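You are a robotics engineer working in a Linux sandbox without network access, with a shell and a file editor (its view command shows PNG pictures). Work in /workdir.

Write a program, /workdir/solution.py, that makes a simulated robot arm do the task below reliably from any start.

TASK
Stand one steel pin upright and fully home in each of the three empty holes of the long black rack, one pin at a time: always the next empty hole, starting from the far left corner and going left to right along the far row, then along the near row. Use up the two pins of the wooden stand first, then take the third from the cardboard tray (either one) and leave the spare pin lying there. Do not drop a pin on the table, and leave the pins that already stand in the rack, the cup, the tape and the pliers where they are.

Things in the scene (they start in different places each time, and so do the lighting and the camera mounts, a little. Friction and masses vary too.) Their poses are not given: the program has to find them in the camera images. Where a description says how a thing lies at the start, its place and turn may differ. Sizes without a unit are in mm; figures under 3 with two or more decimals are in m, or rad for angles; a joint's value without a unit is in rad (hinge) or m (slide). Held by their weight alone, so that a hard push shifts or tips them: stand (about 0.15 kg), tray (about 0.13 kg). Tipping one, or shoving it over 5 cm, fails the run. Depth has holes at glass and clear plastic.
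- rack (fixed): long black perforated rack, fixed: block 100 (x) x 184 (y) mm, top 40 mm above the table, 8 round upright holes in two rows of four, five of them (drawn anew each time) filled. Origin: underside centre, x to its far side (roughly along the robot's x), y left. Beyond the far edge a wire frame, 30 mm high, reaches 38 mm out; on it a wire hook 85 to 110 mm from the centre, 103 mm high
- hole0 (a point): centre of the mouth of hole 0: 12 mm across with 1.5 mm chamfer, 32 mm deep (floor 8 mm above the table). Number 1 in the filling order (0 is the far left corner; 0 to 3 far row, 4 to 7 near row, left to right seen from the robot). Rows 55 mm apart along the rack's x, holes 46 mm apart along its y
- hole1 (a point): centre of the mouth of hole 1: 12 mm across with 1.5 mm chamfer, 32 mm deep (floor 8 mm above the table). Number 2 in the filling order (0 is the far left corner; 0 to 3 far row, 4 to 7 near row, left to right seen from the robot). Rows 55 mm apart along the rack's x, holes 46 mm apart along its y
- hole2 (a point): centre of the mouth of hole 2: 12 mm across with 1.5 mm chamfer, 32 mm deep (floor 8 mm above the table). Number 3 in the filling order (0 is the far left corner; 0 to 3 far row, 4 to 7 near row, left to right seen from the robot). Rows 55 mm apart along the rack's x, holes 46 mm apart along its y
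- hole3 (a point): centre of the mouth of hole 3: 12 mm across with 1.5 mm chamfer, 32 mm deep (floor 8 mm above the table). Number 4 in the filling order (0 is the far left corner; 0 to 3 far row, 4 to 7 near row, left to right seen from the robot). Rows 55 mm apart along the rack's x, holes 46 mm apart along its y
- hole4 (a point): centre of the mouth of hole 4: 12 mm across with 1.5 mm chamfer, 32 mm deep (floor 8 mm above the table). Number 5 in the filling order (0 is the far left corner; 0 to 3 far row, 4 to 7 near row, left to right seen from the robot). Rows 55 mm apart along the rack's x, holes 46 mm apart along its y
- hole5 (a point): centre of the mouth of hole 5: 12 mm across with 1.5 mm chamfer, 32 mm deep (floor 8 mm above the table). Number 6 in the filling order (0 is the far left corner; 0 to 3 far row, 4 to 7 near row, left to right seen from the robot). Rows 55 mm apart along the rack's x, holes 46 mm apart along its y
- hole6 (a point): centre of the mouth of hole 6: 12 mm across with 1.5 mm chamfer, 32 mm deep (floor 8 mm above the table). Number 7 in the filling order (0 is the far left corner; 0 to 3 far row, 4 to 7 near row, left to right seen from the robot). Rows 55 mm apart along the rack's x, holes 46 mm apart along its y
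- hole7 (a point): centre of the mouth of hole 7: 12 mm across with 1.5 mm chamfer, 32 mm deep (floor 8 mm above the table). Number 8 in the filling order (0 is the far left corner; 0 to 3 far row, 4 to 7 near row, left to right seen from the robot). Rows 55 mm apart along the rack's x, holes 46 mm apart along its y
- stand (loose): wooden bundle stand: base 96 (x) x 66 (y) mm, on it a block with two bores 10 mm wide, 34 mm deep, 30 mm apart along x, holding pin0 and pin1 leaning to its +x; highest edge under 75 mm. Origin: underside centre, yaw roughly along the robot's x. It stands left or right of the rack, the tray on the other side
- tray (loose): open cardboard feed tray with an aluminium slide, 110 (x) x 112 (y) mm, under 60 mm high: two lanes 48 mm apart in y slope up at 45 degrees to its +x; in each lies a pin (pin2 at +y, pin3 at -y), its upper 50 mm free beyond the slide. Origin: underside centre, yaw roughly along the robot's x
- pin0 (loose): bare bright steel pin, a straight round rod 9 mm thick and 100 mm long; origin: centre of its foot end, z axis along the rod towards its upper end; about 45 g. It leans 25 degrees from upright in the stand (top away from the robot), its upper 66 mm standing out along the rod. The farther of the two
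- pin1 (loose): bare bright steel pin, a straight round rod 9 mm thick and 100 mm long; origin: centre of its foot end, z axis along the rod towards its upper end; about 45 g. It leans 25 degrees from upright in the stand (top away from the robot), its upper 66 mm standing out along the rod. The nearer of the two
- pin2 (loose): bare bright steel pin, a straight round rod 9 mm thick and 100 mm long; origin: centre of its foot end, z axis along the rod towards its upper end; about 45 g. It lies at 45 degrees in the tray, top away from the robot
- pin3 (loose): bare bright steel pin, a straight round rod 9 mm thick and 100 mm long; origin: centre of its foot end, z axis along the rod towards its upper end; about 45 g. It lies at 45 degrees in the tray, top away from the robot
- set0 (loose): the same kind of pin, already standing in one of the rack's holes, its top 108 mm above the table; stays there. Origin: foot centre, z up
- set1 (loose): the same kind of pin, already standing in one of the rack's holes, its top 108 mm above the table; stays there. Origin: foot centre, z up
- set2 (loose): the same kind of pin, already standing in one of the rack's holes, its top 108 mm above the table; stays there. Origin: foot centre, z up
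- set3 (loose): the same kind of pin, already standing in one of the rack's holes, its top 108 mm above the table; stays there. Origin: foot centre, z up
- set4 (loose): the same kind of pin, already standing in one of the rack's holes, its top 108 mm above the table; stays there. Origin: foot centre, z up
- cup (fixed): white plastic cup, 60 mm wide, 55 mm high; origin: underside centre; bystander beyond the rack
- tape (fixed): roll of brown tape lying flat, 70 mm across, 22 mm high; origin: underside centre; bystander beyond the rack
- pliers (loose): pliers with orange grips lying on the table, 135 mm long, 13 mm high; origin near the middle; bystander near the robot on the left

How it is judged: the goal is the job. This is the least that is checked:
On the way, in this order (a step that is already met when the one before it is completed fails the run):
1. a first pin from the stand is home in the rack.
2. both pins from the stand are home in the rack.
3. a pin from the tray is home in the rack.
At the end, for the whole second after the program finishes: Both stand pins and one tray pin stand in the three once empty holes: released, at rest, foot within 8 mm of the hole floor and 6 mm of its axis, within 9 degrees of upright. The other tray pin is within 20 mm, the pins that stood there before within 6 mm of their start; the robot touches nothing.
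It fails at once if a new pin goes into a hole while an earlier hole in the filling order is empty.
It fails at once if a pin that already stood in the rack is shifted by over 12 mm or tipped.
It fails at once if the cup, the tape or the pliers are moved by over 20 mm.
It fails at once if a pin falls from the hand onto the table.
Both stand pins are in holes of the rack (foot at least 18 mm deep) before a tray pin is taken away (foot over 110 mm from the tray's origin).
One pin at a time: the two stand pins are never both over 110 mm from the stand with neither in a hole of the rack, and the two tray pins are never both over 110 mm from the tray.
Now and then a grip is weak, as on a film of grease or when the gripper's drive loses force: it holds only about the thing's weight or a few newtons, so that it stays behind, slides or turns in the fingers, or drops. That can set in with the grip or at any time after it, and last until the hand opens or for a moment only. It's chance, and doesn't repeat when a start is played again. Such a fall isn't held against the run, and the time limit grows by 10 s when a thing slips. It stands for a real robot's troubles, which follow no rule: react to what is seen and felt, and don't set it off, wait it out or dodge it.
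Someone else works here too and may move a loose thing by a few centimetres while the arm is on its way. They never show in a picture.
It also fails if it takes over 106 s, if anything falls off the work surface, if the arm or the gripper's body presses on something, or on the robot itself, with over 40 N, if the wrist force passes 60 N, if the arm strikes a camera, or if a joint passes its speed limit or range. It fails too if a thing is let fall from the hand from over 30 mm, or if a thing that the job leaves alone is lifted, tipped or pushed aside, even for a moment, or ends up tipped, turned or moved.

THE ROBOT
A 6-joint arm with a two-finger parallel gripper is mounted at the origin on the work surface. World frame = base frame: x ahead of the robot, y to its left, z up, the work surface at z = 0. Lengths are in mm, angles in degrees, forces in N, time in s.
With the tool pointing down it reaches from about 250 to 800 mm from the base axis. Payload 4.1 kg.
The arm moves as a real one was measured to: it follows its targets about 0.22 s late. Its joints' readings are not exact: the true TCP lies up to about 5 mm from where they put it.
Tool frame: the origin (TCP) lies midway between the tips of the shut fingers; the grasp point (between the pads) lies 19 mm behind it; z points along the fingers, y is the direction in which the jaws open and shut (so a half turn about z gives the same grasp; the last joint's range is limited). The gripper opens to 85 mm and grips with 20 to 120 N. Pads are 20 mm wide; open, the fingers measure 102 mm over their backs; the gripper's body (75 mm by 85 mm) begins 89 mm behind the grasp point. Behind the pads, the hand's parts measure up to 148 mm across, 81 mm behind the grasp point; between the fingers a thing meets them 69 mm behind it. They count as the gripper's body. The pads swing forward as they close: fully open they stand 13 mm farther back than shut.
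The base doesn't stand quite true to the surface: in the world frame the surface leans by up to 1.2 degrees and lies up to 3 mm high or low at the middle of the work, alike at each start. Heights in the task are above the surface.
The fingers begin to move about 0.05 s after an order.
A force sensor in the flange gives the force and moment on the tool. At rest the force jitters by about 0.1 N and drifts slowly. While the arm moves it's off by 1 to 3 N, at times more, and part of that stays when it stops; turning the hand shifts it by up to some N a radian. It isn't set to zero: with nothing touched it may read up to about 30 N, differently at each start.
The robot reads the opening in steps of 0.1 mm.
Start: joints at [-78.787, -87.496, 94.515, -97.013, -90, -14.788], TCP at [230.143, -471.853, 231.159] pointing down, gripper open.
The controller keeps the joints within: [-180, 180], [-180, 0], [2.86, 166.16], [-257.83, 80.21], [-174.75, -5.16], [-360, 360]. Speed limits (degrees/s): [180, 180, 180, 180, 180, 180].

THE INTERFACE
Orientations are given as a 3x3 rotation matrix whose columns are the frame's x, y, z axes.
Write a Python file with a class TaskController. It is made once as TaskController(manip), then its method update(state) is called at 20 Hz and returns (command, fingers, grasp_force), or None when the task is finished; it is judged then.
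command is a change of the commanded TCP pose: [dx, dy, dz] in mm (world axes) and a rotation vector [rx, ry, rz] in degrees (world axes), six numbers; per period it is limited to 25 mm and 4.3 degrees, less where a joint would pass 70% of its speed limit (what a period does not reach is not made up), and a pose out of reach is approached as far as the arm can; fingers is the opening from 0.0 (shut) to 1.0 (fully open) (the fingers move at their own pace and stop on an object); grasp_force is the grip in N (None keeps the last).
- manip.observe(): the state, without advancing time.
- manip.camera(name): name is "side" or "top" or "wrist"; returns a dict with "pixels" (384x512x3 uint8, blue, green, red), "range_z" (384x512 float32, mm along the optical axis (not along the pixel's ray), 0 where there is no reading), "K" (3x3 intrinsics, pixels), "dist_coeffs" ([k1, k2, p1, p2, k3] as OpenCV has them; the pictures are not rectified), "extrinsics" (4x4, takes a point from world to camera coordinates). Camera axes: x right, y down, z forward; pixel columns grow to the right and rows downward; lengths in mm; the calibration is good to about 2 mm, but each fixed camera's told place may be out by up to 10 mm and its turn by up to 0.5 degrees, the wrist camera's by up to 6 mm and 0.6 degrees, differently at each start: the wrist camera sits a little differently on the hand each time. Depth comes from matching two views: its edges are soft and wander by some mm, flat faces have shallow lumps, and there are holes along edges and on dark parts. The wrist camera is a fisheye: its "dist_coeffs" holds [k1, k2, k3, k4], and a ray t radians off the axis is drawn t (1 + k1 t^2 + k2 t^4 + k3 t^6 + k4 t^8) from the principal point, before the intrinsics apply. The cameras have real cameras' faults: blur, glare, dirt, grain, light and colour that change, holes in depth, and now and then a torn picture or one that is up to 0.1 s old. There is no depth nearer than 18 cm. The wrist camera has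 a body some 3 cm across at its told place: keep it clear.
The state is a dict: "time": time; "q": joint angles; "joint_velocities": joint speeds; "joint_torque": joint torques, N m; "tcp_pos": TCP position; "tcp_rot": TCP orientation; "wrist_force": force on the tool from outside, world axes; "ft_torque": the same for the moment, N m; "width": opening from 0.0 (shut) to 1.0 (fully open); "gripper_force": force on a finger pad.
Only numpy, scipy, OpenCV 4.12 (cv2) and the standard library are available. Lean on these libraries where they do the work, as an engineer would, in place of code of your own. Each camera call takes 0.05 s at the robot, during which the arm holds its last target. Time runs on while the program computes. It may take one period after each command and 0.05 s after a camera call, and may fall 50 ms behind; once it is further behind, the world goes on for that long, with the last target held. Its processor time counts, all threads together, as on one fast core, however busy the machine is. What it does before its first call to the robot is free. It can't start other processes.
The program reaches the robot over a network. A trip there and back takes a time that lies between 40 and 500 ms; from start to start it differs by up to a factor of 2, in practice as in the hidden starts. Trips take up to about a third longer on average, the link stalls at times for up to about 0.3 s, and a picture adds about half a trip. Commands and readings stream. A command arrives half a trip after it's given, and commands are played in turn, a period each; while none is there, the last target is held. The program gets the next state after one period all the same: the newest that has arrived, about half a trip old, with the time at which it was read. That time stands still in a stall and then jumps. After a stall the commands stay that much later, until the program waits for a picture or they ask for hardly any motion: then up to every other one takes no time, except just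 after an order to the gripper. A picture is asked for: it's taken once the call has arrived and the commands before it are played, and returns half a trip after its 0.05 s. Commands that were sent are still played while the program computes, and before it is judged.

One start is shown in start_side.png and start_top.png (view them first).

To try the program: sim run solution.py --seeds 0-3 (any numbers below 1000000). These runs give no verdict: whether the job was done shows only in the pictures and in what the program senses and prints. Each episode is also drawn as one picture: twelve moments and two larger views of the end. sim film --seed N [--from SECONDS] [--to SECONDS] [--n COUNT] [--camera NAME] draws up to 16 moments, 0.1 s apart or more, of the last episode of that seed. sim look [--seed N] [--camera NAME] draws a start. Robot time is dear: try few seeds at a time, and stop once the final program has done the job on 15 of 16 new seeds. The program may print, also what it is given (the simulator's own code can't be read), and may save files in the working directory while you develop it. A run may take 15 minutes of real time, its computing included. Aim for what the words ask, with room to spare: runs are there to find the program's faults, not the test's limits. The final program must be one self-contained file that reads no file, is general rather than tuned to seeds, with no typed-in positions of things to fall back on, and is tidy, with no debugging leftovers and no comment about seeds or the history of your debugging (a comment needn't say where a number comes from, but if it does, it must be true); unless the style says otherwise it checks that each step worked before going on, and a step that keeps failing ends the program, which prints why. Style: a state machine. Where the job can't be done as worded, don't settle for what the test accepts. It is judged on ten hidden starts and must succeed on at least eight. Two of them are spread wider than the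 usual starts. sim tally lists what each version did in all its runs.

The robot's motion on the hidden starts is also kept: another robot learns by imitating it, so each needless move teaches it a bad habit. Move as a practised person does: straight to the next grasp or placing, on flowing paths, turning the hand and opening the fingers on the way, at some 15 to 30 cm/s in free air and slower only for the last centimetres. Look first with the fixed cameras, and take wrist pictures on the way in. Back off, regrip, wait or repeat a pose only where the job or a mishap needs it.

View /workdir/start_side.png

View /workdir/start_top.png

```bash
cd /workdir; ls -la; sim --help; sim run --help; sim look --help; sim film --help; nproc; python3 -c "import cv2,scipy,numpy;print(cv2.__version__,scipy.__version__,numpy.__version__)"; python3 -c "import matplotlib"
```

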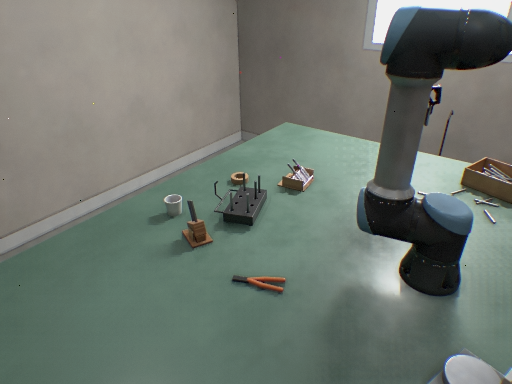

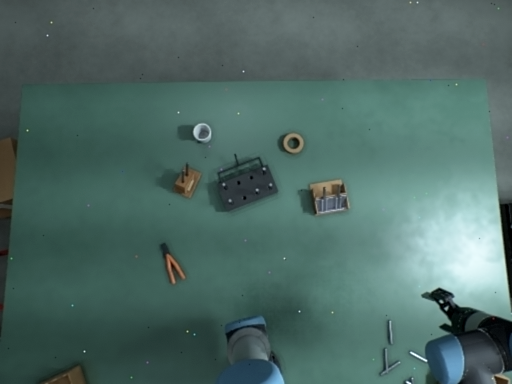

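```text
total 428
drwxr-xr-x  3 agent agent   4096 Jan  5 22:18 .
drwxr-xr-x 23 root  root    4096 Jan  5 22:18 ..
drwxr-xr-x  2 agent agent   4096 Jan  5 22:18 pics
-rw-r--r--  1 agent agent 228071 Jan  1  1970 start_side.png
-rw-r--r--  1 agent agent 193898 Jan  1  1970 start_top.png
usage: sim [-h] {run,look,film,tally} ...

positional arguments:
  {run,look,film,tally}

options:
  -h, --help            show this help message and exit
usage: sim run [-h] [--seeds SEEDS] [--film] program

positional arguments:
  program

options:
  -h, --help     show this help message and exit
  --seeds SEEDS
  --film
usage: sim look [-h] [--seed SEED] [--camera CAMERA]

options:
  -h, --help       show this help message and exit
  --seed SEED
  --camera CAMERA
usage: sim film [-h] [--seed SEED] [--from START] [--to STOP] [--n N]
                [--camera CAMERA]

options:
  -h, --help       show this help message and exit
  --seed SEED
  --from START
  --to STOP
  --n N
  --camera CAMERA
4
4.12.0 1.16.1 2.3.5
Traceback (most recent call last):
  File "<string>", line 1, in <module>
    import matplotlib
ModuleNotFoundError: No module named 'matplotlib'
```

```bash
cd /workdir; ls pics; sim look --seed 1; sim look --seed 2 --camera top;  sim look --seed 1 --camera wrist; sim tally; ls pics
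```

```bash
cd /workdir; mkdir -p data dev; cat > dev/p0.py <<'E'
import numpy as np, pickle, time, os
np.set_printoptions(precision=3,suppress=True)
class TaskController:
    def __init__(s,m):
        s.m=m
    def update(s,st):
        d={'state':st}
        print(st)
        for n in ('top','side','wrist'):
            d[n]=s.m.camera(n); print(n,{k:v for k,v in d[n].items() if k not in('pixels','range_z')}, np.linalg.inv(d[n]['extrinsics']), s.m.observe()['time'])
        T=np.eye(4);T[:3,:3]=st['tcp_rot'];T[:3,3]=st['tcp_pos']
        print(np.linalg.inv(T)@np.linalg.inv(d['wrist']['extrinsics']))
        pickle.dump(d,open('/workdir/data/s_%d.pkl'%int(time.time()*1000),'wb'))
        return None
E
sim run dev/p0.py --seeds 0; ls data pics
```

```text
picture: /workdir/pics/look_1.png
picture: /workdir/pics/look_2.png
picture: /workdir/pics/look_3.png
no runs yet
look_1.png
look_2.png
look_3.png
```

```text
seed 0: ran (2.32 s)
  peaks (forces smoothed over 0.04 s; joint_speed as a share of its limit): {'wrist_N': 0.02, 'joint_speed': 0.0}
  printed:
    {'time': 0.0, 'q': array([-78.788, -87.496,  94.515, -97.013, -90.   , -14.788]), 'joint_velocities': array([ 0.02 , -0.026, -0.081, -0.003, -0.067,  0.014]), 'joint_torque': array([ -0.363, -24.391, -23.016,  -2.549,  -0.011,   0.004]), 'tcp_pos': array([ 230.141, -471.853,  231.155]), 'tcp_rot': array([[ 0.438, -0.899, -0.   ],
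           [-0.899, -0.438,  0.   ],
           [-0.   , -0.   , -1.   ]]), 'wrist_force': array([  7.302,  14.134, -23.68 ]), 'ft_torque': array([ 0.436, -0.027,  0.119]), 'gripper_force': 0.0, 'width': 0.999344262295082}
    top {'K': array([[351.616,   0.   , 255.5  ],
           [  0.   , 351.616, 191.5  ],
           [  0.   ,   0.   ,   1.   ]]), 'dist_coeffs': array([-0.05,  0.06,  0.  ,  0.  ,  0.  ]), 'extrinsics': array([[  -0.01 ,   -1.   ,   -0.015,  -12.531],
           [  -0.991,    0.012,   -0.133,  582.442],
           [   0.133,    0.014,   -0.991, 1122.761],
           [   0.   ,    0.   ,    0.   ,    1.   ]])} [[  -0.01    -0.991    0.133  427.831]
     [  -1.       0.012    0.014  -35.039]
     [  -0.015   -0.133   -0.991 1189.841]
     [   0.       0.       0.       1.   ]] 0.2417
    side {'K': array([[369.616,   0.   , 258.423],
           [  0.   , 369.728, 193.201],
           [  0.   ,   0.   ,   1.   ]]), 'dist_coeffs': array([ 0.006, -0.044, -0.   , -0.   ,  0.03 ]), 'extrinsics': array([[ -0.793,  -0.609,   0.006, 448.183],
           [ -0.3  ,   0.382,  -0.874, 220.456],
           [  0.53 ,  -0.695,  -0.486, 962.704],
           [  0.   ,   0.   ,   0.   ,   1.   ]])} [[ -0.793  -0.3     0.53  -88.191]
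     [ -0.609   0.382  -0.695 857.738]
     [  0.006  -0.874  -0.486 657.858]
     [  0.      0.      0.      1.   ]] 0.5833
    wrist {'K': array([[198.006,   0.   , 255.225],
           [  0.   , 198.054, 189.734],
           [  0.   ,   0.   ,   1.   ]]), 'dist_coeffs': array([-0.022,  0.001, -0.   , -0.   ]), 'extrinsics': array([[ -0.899,  -0.438,  -0.   ,  -5.348],
           [ -0.422,   0.865,   0.273, 469.995],
           [ -0.119,   0.245,  -0.962, 569.303],
           [  0.   ,   0.   ,   0.   ,   1.   ]])} [[  -0.899   -0.422   -0.119  261.269]
     [  -0.438    0.865    0.245 -548.333]
     [  -0.       0.273   -0.962  419.641]
     [   0.       0.       0.       1.   ]] 0.9
    [[  -0.      -0.962   -0.272   82.367]
     [   1.      -0.      -0.       5.547]
     [  -0.      -0.272    0.962 -188.495]
     [   0.       0.       0.       1.   ]]
1 run
data:
s_1799187636438.pkl

pics:
look_1.png
look_2.png
look_3.png
```

View /workdir/pics/look_1.png

View /workdir/pics/look_2.png

View /workdir/pics/look_3.png

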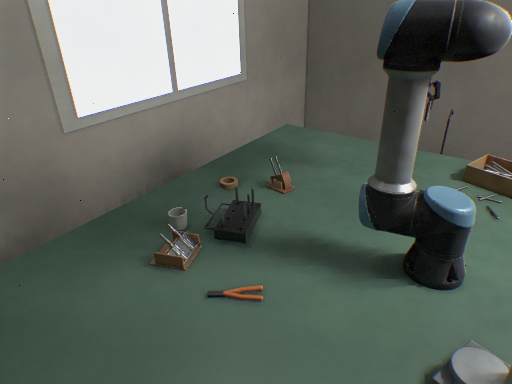

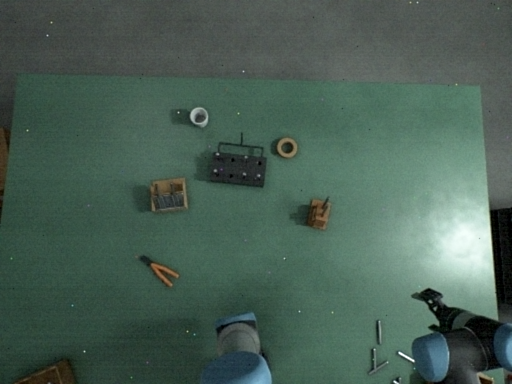

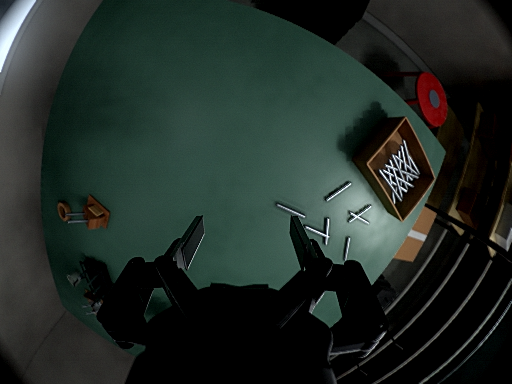

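```bash
cd /workdir; cat > dev/a0.py <<'E'
import numpy as np,pickle,glob,cv2
np.set_printoptions(precision=3,suppress=True)
d=pickle.load(open(glob.glob('data/s_*')[0],'rb'))
def fk(q,a,dd):
    T=np.eye(4);al=[np.pi/2,0,0,np.pi/2,-np.pi/2,0]
    for t,A,D,L in zip(np.radians(q),a,dd,al):
        c,s,cl,sl=np.cos(t),np.sin(t),np.cos(L),np.sin(L)
        T=T@np.array([[c,-s*cl,s*sl,A*c],[s,c*cl,-c*sl,A*s],[0,sl,cl,D],[0,0,0,1]])
    return T
q=d['state']['q']
print(fk(q,[0,-425,-392.2,0,0,0],[162.5,0,0,133.3,99.7,99.6]))
print(fk(q,[0,-425,-392.25,0,0,0],[89.159,0,0,109.15,94.65,82.3]))
out=[]
for n,(x0,y0) in (('top',(140,110)),('side',(140,130))):
    c=d[n];v,u=np.mgrid[:384,:512]
    r=cv2.undistortPoints(np.stack([u,v],-1).reshape(-1,1,2).astype(float),c['K'],c['dist_coeffs']).reshape(384,512,2)
    P=np.dstack([r,np.ones((384,512))])*c['range_z'][...,None]
    T=np.linalg.inv(c['extrinsics']);W=P@T[:3,:3].T+T[:3,3]
    h=cv2.applyColorMap(np.clip((W[...,2]+20)*2,0,255).astype(np.uint8),cv2.COLORMAP_TURBO);h[c['range_z']==0]=0
    for im in (c['pixels'],h): out.append(cv2.resize(im[y0:y0+140,x0:x0+230],None,fx=4,fy=4,interpolation=cv2.INTER_CUBIC))
cv2.imwrite('pics/a.png',np.vstack([np.hstack(out[:2]),np.hstack(out[2:])]))
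E
python3 dev/a0.py
```

View /workdir/pics/a.png

```text
[[   0.899    0.438    0.    -229.44 ]
 [   0.438   -0.899   -0.     471.911]
 [  -0.       0.      -1.     439.556]
 [   0.       0.       0.       1.   ]]
[[   0.899    0.438    0.    -204.779]
 [   0.438   -0.899   -0.     471.703]
 [  -0.       0.      -1.     383.51 ]
 [   0.       0.       0.       1.   ]]
```

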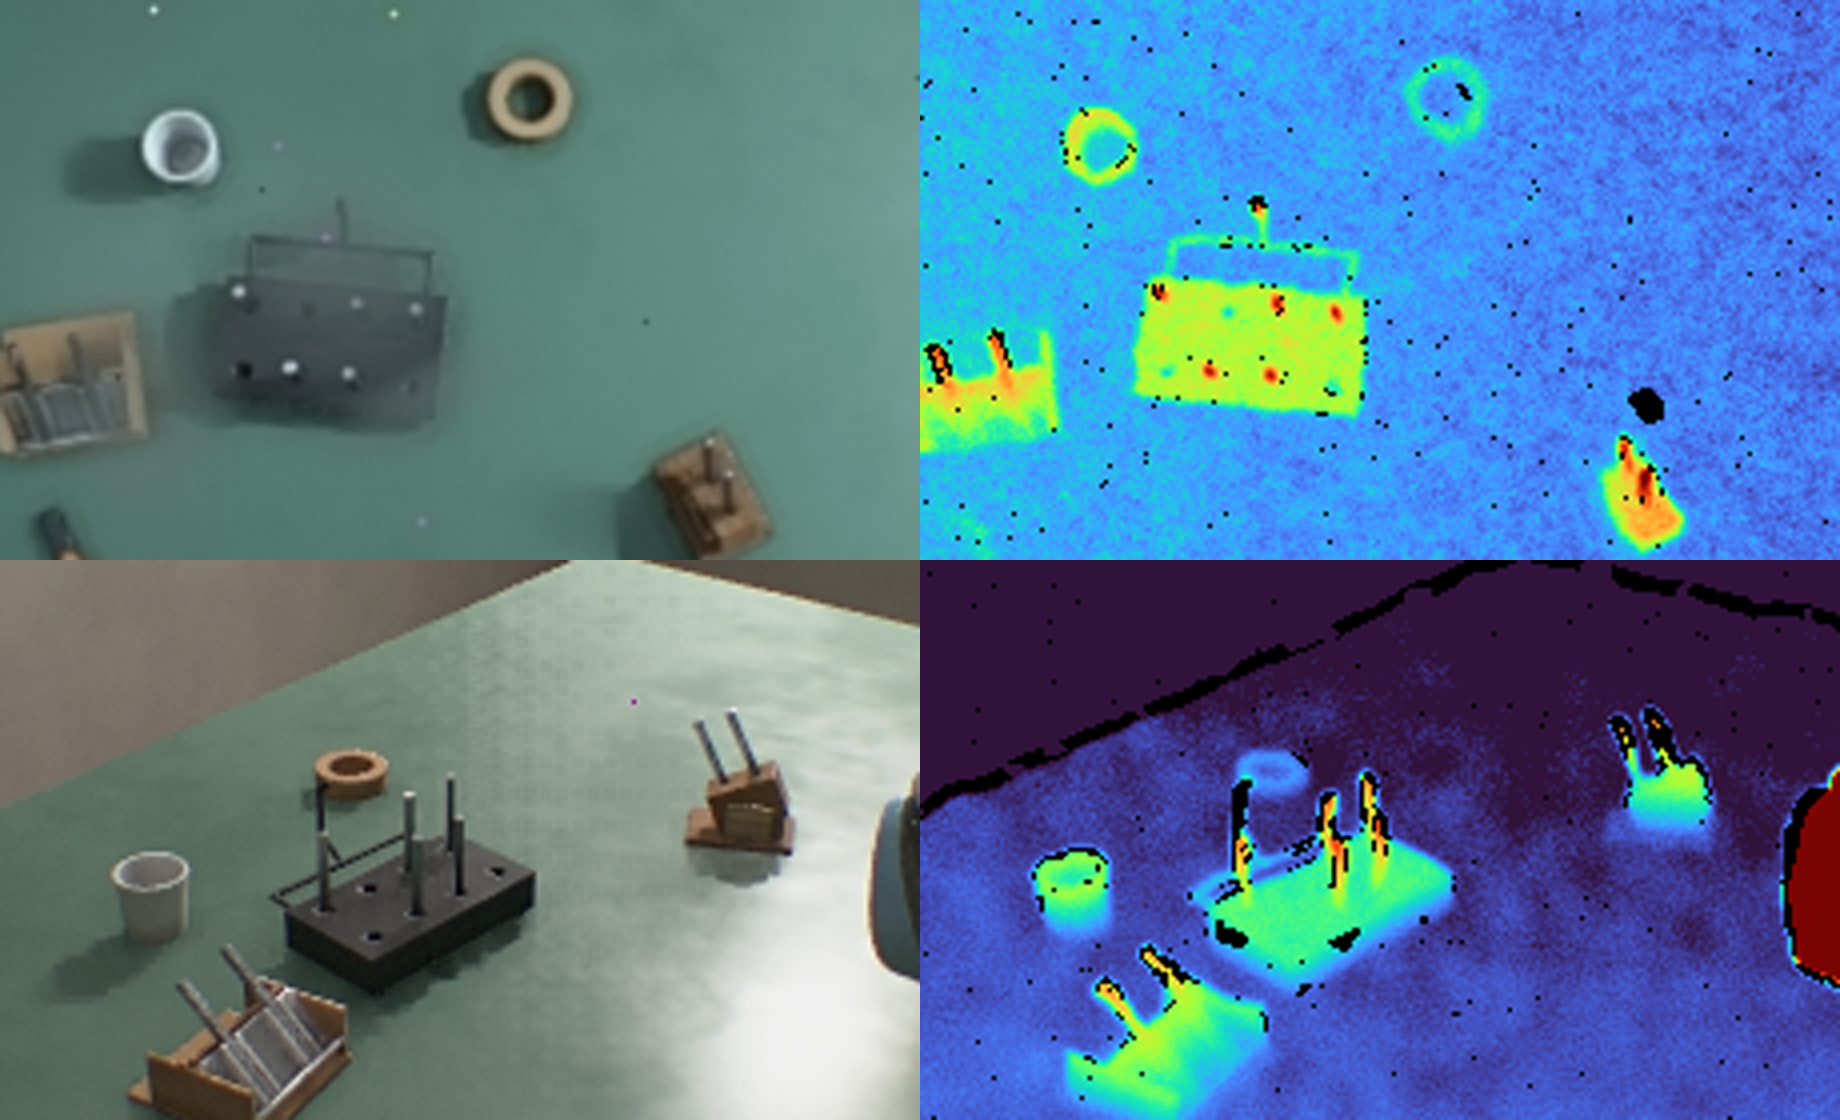

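```bash
cd /workdir; for s in 3 4 5 6 7 8 9 10 11 12 13 14; do sim look --seed $s --camera top; done >/dev/null; python3 -c "
import cv2,numpy as np
im=[cv2.resize(cv2.imread('pics/look_%d.png'%i)[80:320,90:410],None,fx=1.5,fy=1.5) for i in range(4,16)]
cv2.imwrite('pics/a.png',np.vstack([np.hstack(im[i:i+4]) for i in (0,4,8)]))"
```

View /workdir/pics/a.png

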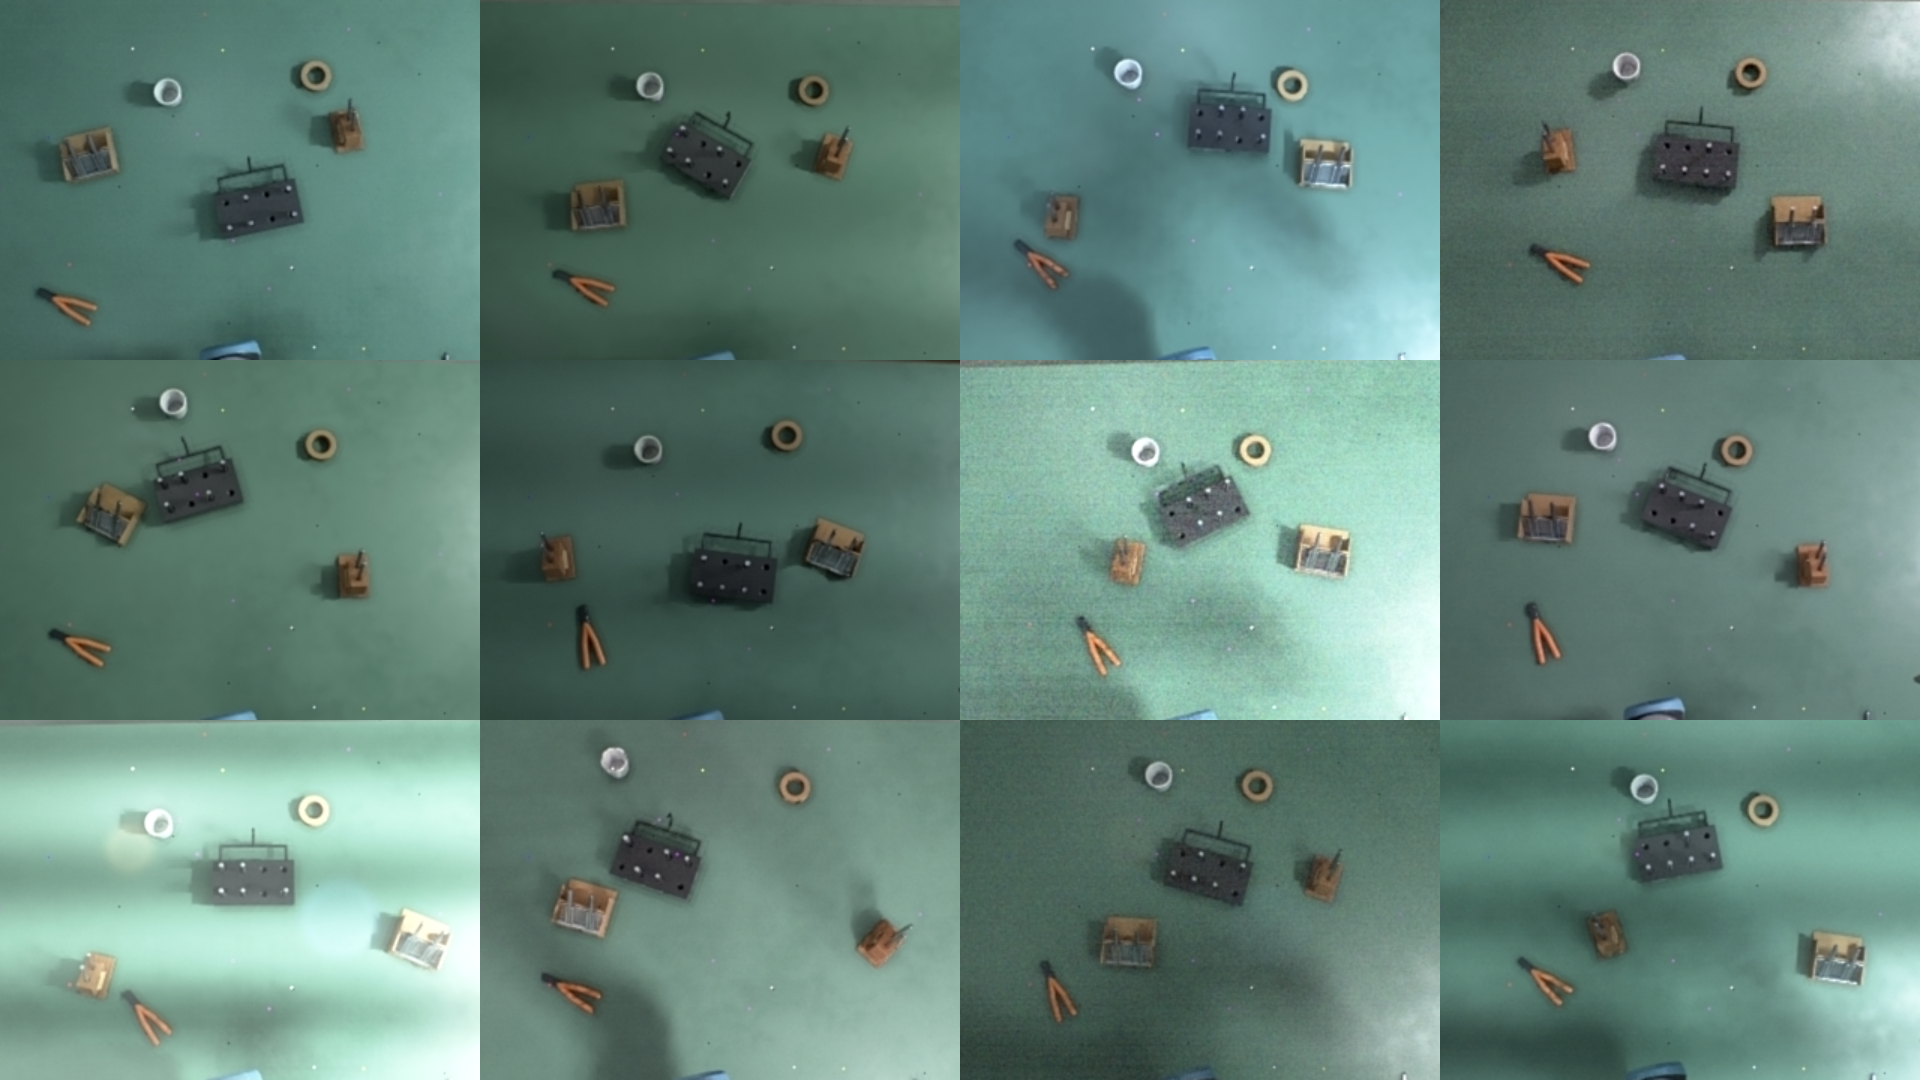

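```bash
cd /workdir; sed -i '/print(st)/d; s/; print(n,.*$/; print(n,s.m.observe()["time"],end=" ")/' dev/p0.py; sim run dev/p0.py --seeds 5-13; cat > dev/a1.py <<'E'
import numpy as np,pickle,glob,cv2
out=[]
for f in sorted(glob.glob('data/s_*')):
    d=pickle.load(open(f,'rb'))
    c=d['top'];v,u=np.mgrid[:384,:512]
    r=cv2.undistortPoints(np.stack([u,v],-1).reshape(-1,1,2).astype(float),c['K'],c['dist_coeffs']).reshape(384,512,2)
    P=np.dstack([r,np.ones((384,512))])*c['range_z'][...,None]
    T=np.linalg.inv(c['extrinsics']);W=P@T[:3,:3].T+T[:3,3]
    m=(W[...,0]>250)&(W[...,0]<850)&(abs(W[...,1])<500)&(abs(W[...,2])<25)
    p=W[m]
    for th in (10,5,5):
        A=np.c_[p[:,:2],np.ones(len(p))];k=np.linalg.lstsq(A,p[:,2],rcond=None)[0];e=p[:,2]-A@k;p=p[abs(e)<th]
    print(np.degrees(k[:2]),k@[550,0,1],e.std())
    H=W[...,2]-W[...,:2]@k[:2]-k[2]
    h=cv2.applyColorMap(np.clip((H+10)*2,0,255).astype(np.uint8),cv2.COLORMAP_TURBO);h[c['range_z']==0]=0
    out.append(cv2.resize(h[110:280,110:410],None,fx=2,fy=2,interpolation=cv2.INTER_NEAREST))
out+=[out[0]*0]*2
cv2.imwrite('pics/a.png',np.vstack([np.hstack(out[i:i+3]) for i in (0,3,6,9)]))
E
python3 dev/a1.py
```

View /workdir/pics/a.png

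```text
seed 5: ran (2.39 s)
  peaks (forces smoothed over 0.04 s; joint_speed as a share of its limit): {'wrist_N': 0.02, 'joint_speed': 0.0}
  printed:
    top 0.4333 side 0.7167 wrist 1.0083 [[  -0.      -0.962   -0.272   82.369]
     [   1.      -0.      -0.       5.552]
     [   0.      -0.272    0.962 -188.488]
     [   0.       0.       0.       1.   ]]
seed 6: ran (2.39 s)
  peaks (forces smoothed over 0.04 s; joint_speed as a share of its limit): {'wrist_N': 0.02, 'joint_speed': 0.0}
  printed:
    top 0.2667 side 0.625 wrist 0.95 [[  -0.      -0.962   -0.272   82.37 ]
     [   1.      -0.      -0.       5.546]
     [   0.      -0.272    0.962 -188.486]
     [   0.       0.       0.       1.   ]]
seed 7: ran (2.36 s)
  peaks (forces smoothed over 0.04 s; joint_speed as a share of its limit): {'wrist_N': 0.02, 'joint_speed': 0.0}
  printed:
    top 0.2333 side 0.5917 wrist 0.9667 [[  -0.      -0.962   -0.272   82.364]
     [   1.      -0.      -0.       5.546]
     [   0.      -0.272    0.962 -188.489]
     [   0.       0.       0.       1.   ]]
seed 8: ran (2.38 s)
  peaks (forces smoothed over 0.04 s; joint_speed as a share of its limit): {'wrist_N': 0.02, 'joint_speed': 0.0}
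  printed:
    top 0.2667 side 0.6083 wrist 0.9833 [[  -0.      -0.962   -0.272   82.368]
     [   1.      -0.      -0.       5.544]
     [   0.      -0.272    0.962 -188.482]
     [   0.       0.       0.       1.   ]]
seed 9: ran (2.31 s)
  peaks (forces smoothed over 0.04 s; joint_speed as a share of its limit): {'wrist_N': 0.02, 'joint_speed': 0.0}
  printed:
    top 0.225 side 0.55 wrist 0.9167 [[  -0.      -0.962   -0.272   82.372]
     [   1.      -0.      -0.       5.553]
     [  -0.      -0.272    0.962 -188.484]
     [   0.       0.       0.       1.   ]]
seed 10: ran (2.9 s)
  peaks (forces smoothed over 0.04 s; joint_speed as a share of its limit): {'wrist_N': 0.03, 'joint_speed': 0.0}
  printed:
    top 0.375 side 0.8917 wrist 1.45 [[  -0.      -0.962   -0.272   82.367]
     [   1.      -0.      -0.       5.546]
     [  -0.      -0.272    0.962 -188.493]
     [   0.       0.       0.       1.   ]]
seed 11: ran (2.24 s)
  peaks (forces smoothed over 0.04 s; joint_speed as a share of its limit): {'wrist_N': 0.02, 'joint_speed': 0.0}
  printed:
    top 0.2417 side 0.5333 wrist 0.8333 [[  -0.      -0.962   -0.272   82.365]
     [   1.      -0.      -0.       5.551]
     [   0.      -0.272    0.962 -188.478]
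     [   0.       0.       0.       1.   ]]
seed 12: ran (2.43 s)
  peaks (forces smoothed over 0.04 s; joint_speed as a share of its limit): {'wrist_N': 0.02, 'joint_speed': 0.0}
  printed:
    top 0.2417 side 0.6417 wrist 1.0 [[  -0.      -0.962   -0.272   82.369]
     [   1.      -0.      -0.       5.552]
     [  -0.      -0.272    0.962 -188.493]
     [   0.       0.       0.       1.   ]]
seed 13: ran (2.34 s)
  peaks (forces smoothed over 0.04 s; joint_speed as a share of its limit): {'wrist_N': 0.02, 'joint_speed': 0.0}
  printed:
    top 0.2083 side 0.5833 wrist 0.95 [[  -0.      -0.962   -0.272   82.368]
     [   1.      -0.      -0.       5.553]
     [  -0.      -0.272    0.962 -188.488]
     [   0.       0.       0.       1.   ]]
9 run
[-0.05946794  1.07592216] 5.342767948148902 2.4631382582481396
[0.03355749 1.00546845] -2.020398801157012 2.4807769934706836
[0.08516267 0.97013981] 7.2902374365568345 2.4701178664686343
[0.39217358 0.93595539] 1.1995959715197264 2.4641138925542014
[0.09817844 0.6023031 ] -0.2053881515402437 2.4875795321866185
[-0.28234916  0.90968203] 3.760643553653504 2.500627909830348
[0.12154827 0.90377605] -0.28879325648366416 2.4985642395304217
[0.2278644  1.25653612] -1.1955801204329188 2.480652600308052
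[-0.07591341  1.34695045] 2.1649130989306933 2.506948046531261
[0.39669913 1.04663486] 5.737233020716701 2.4911181306197383
```

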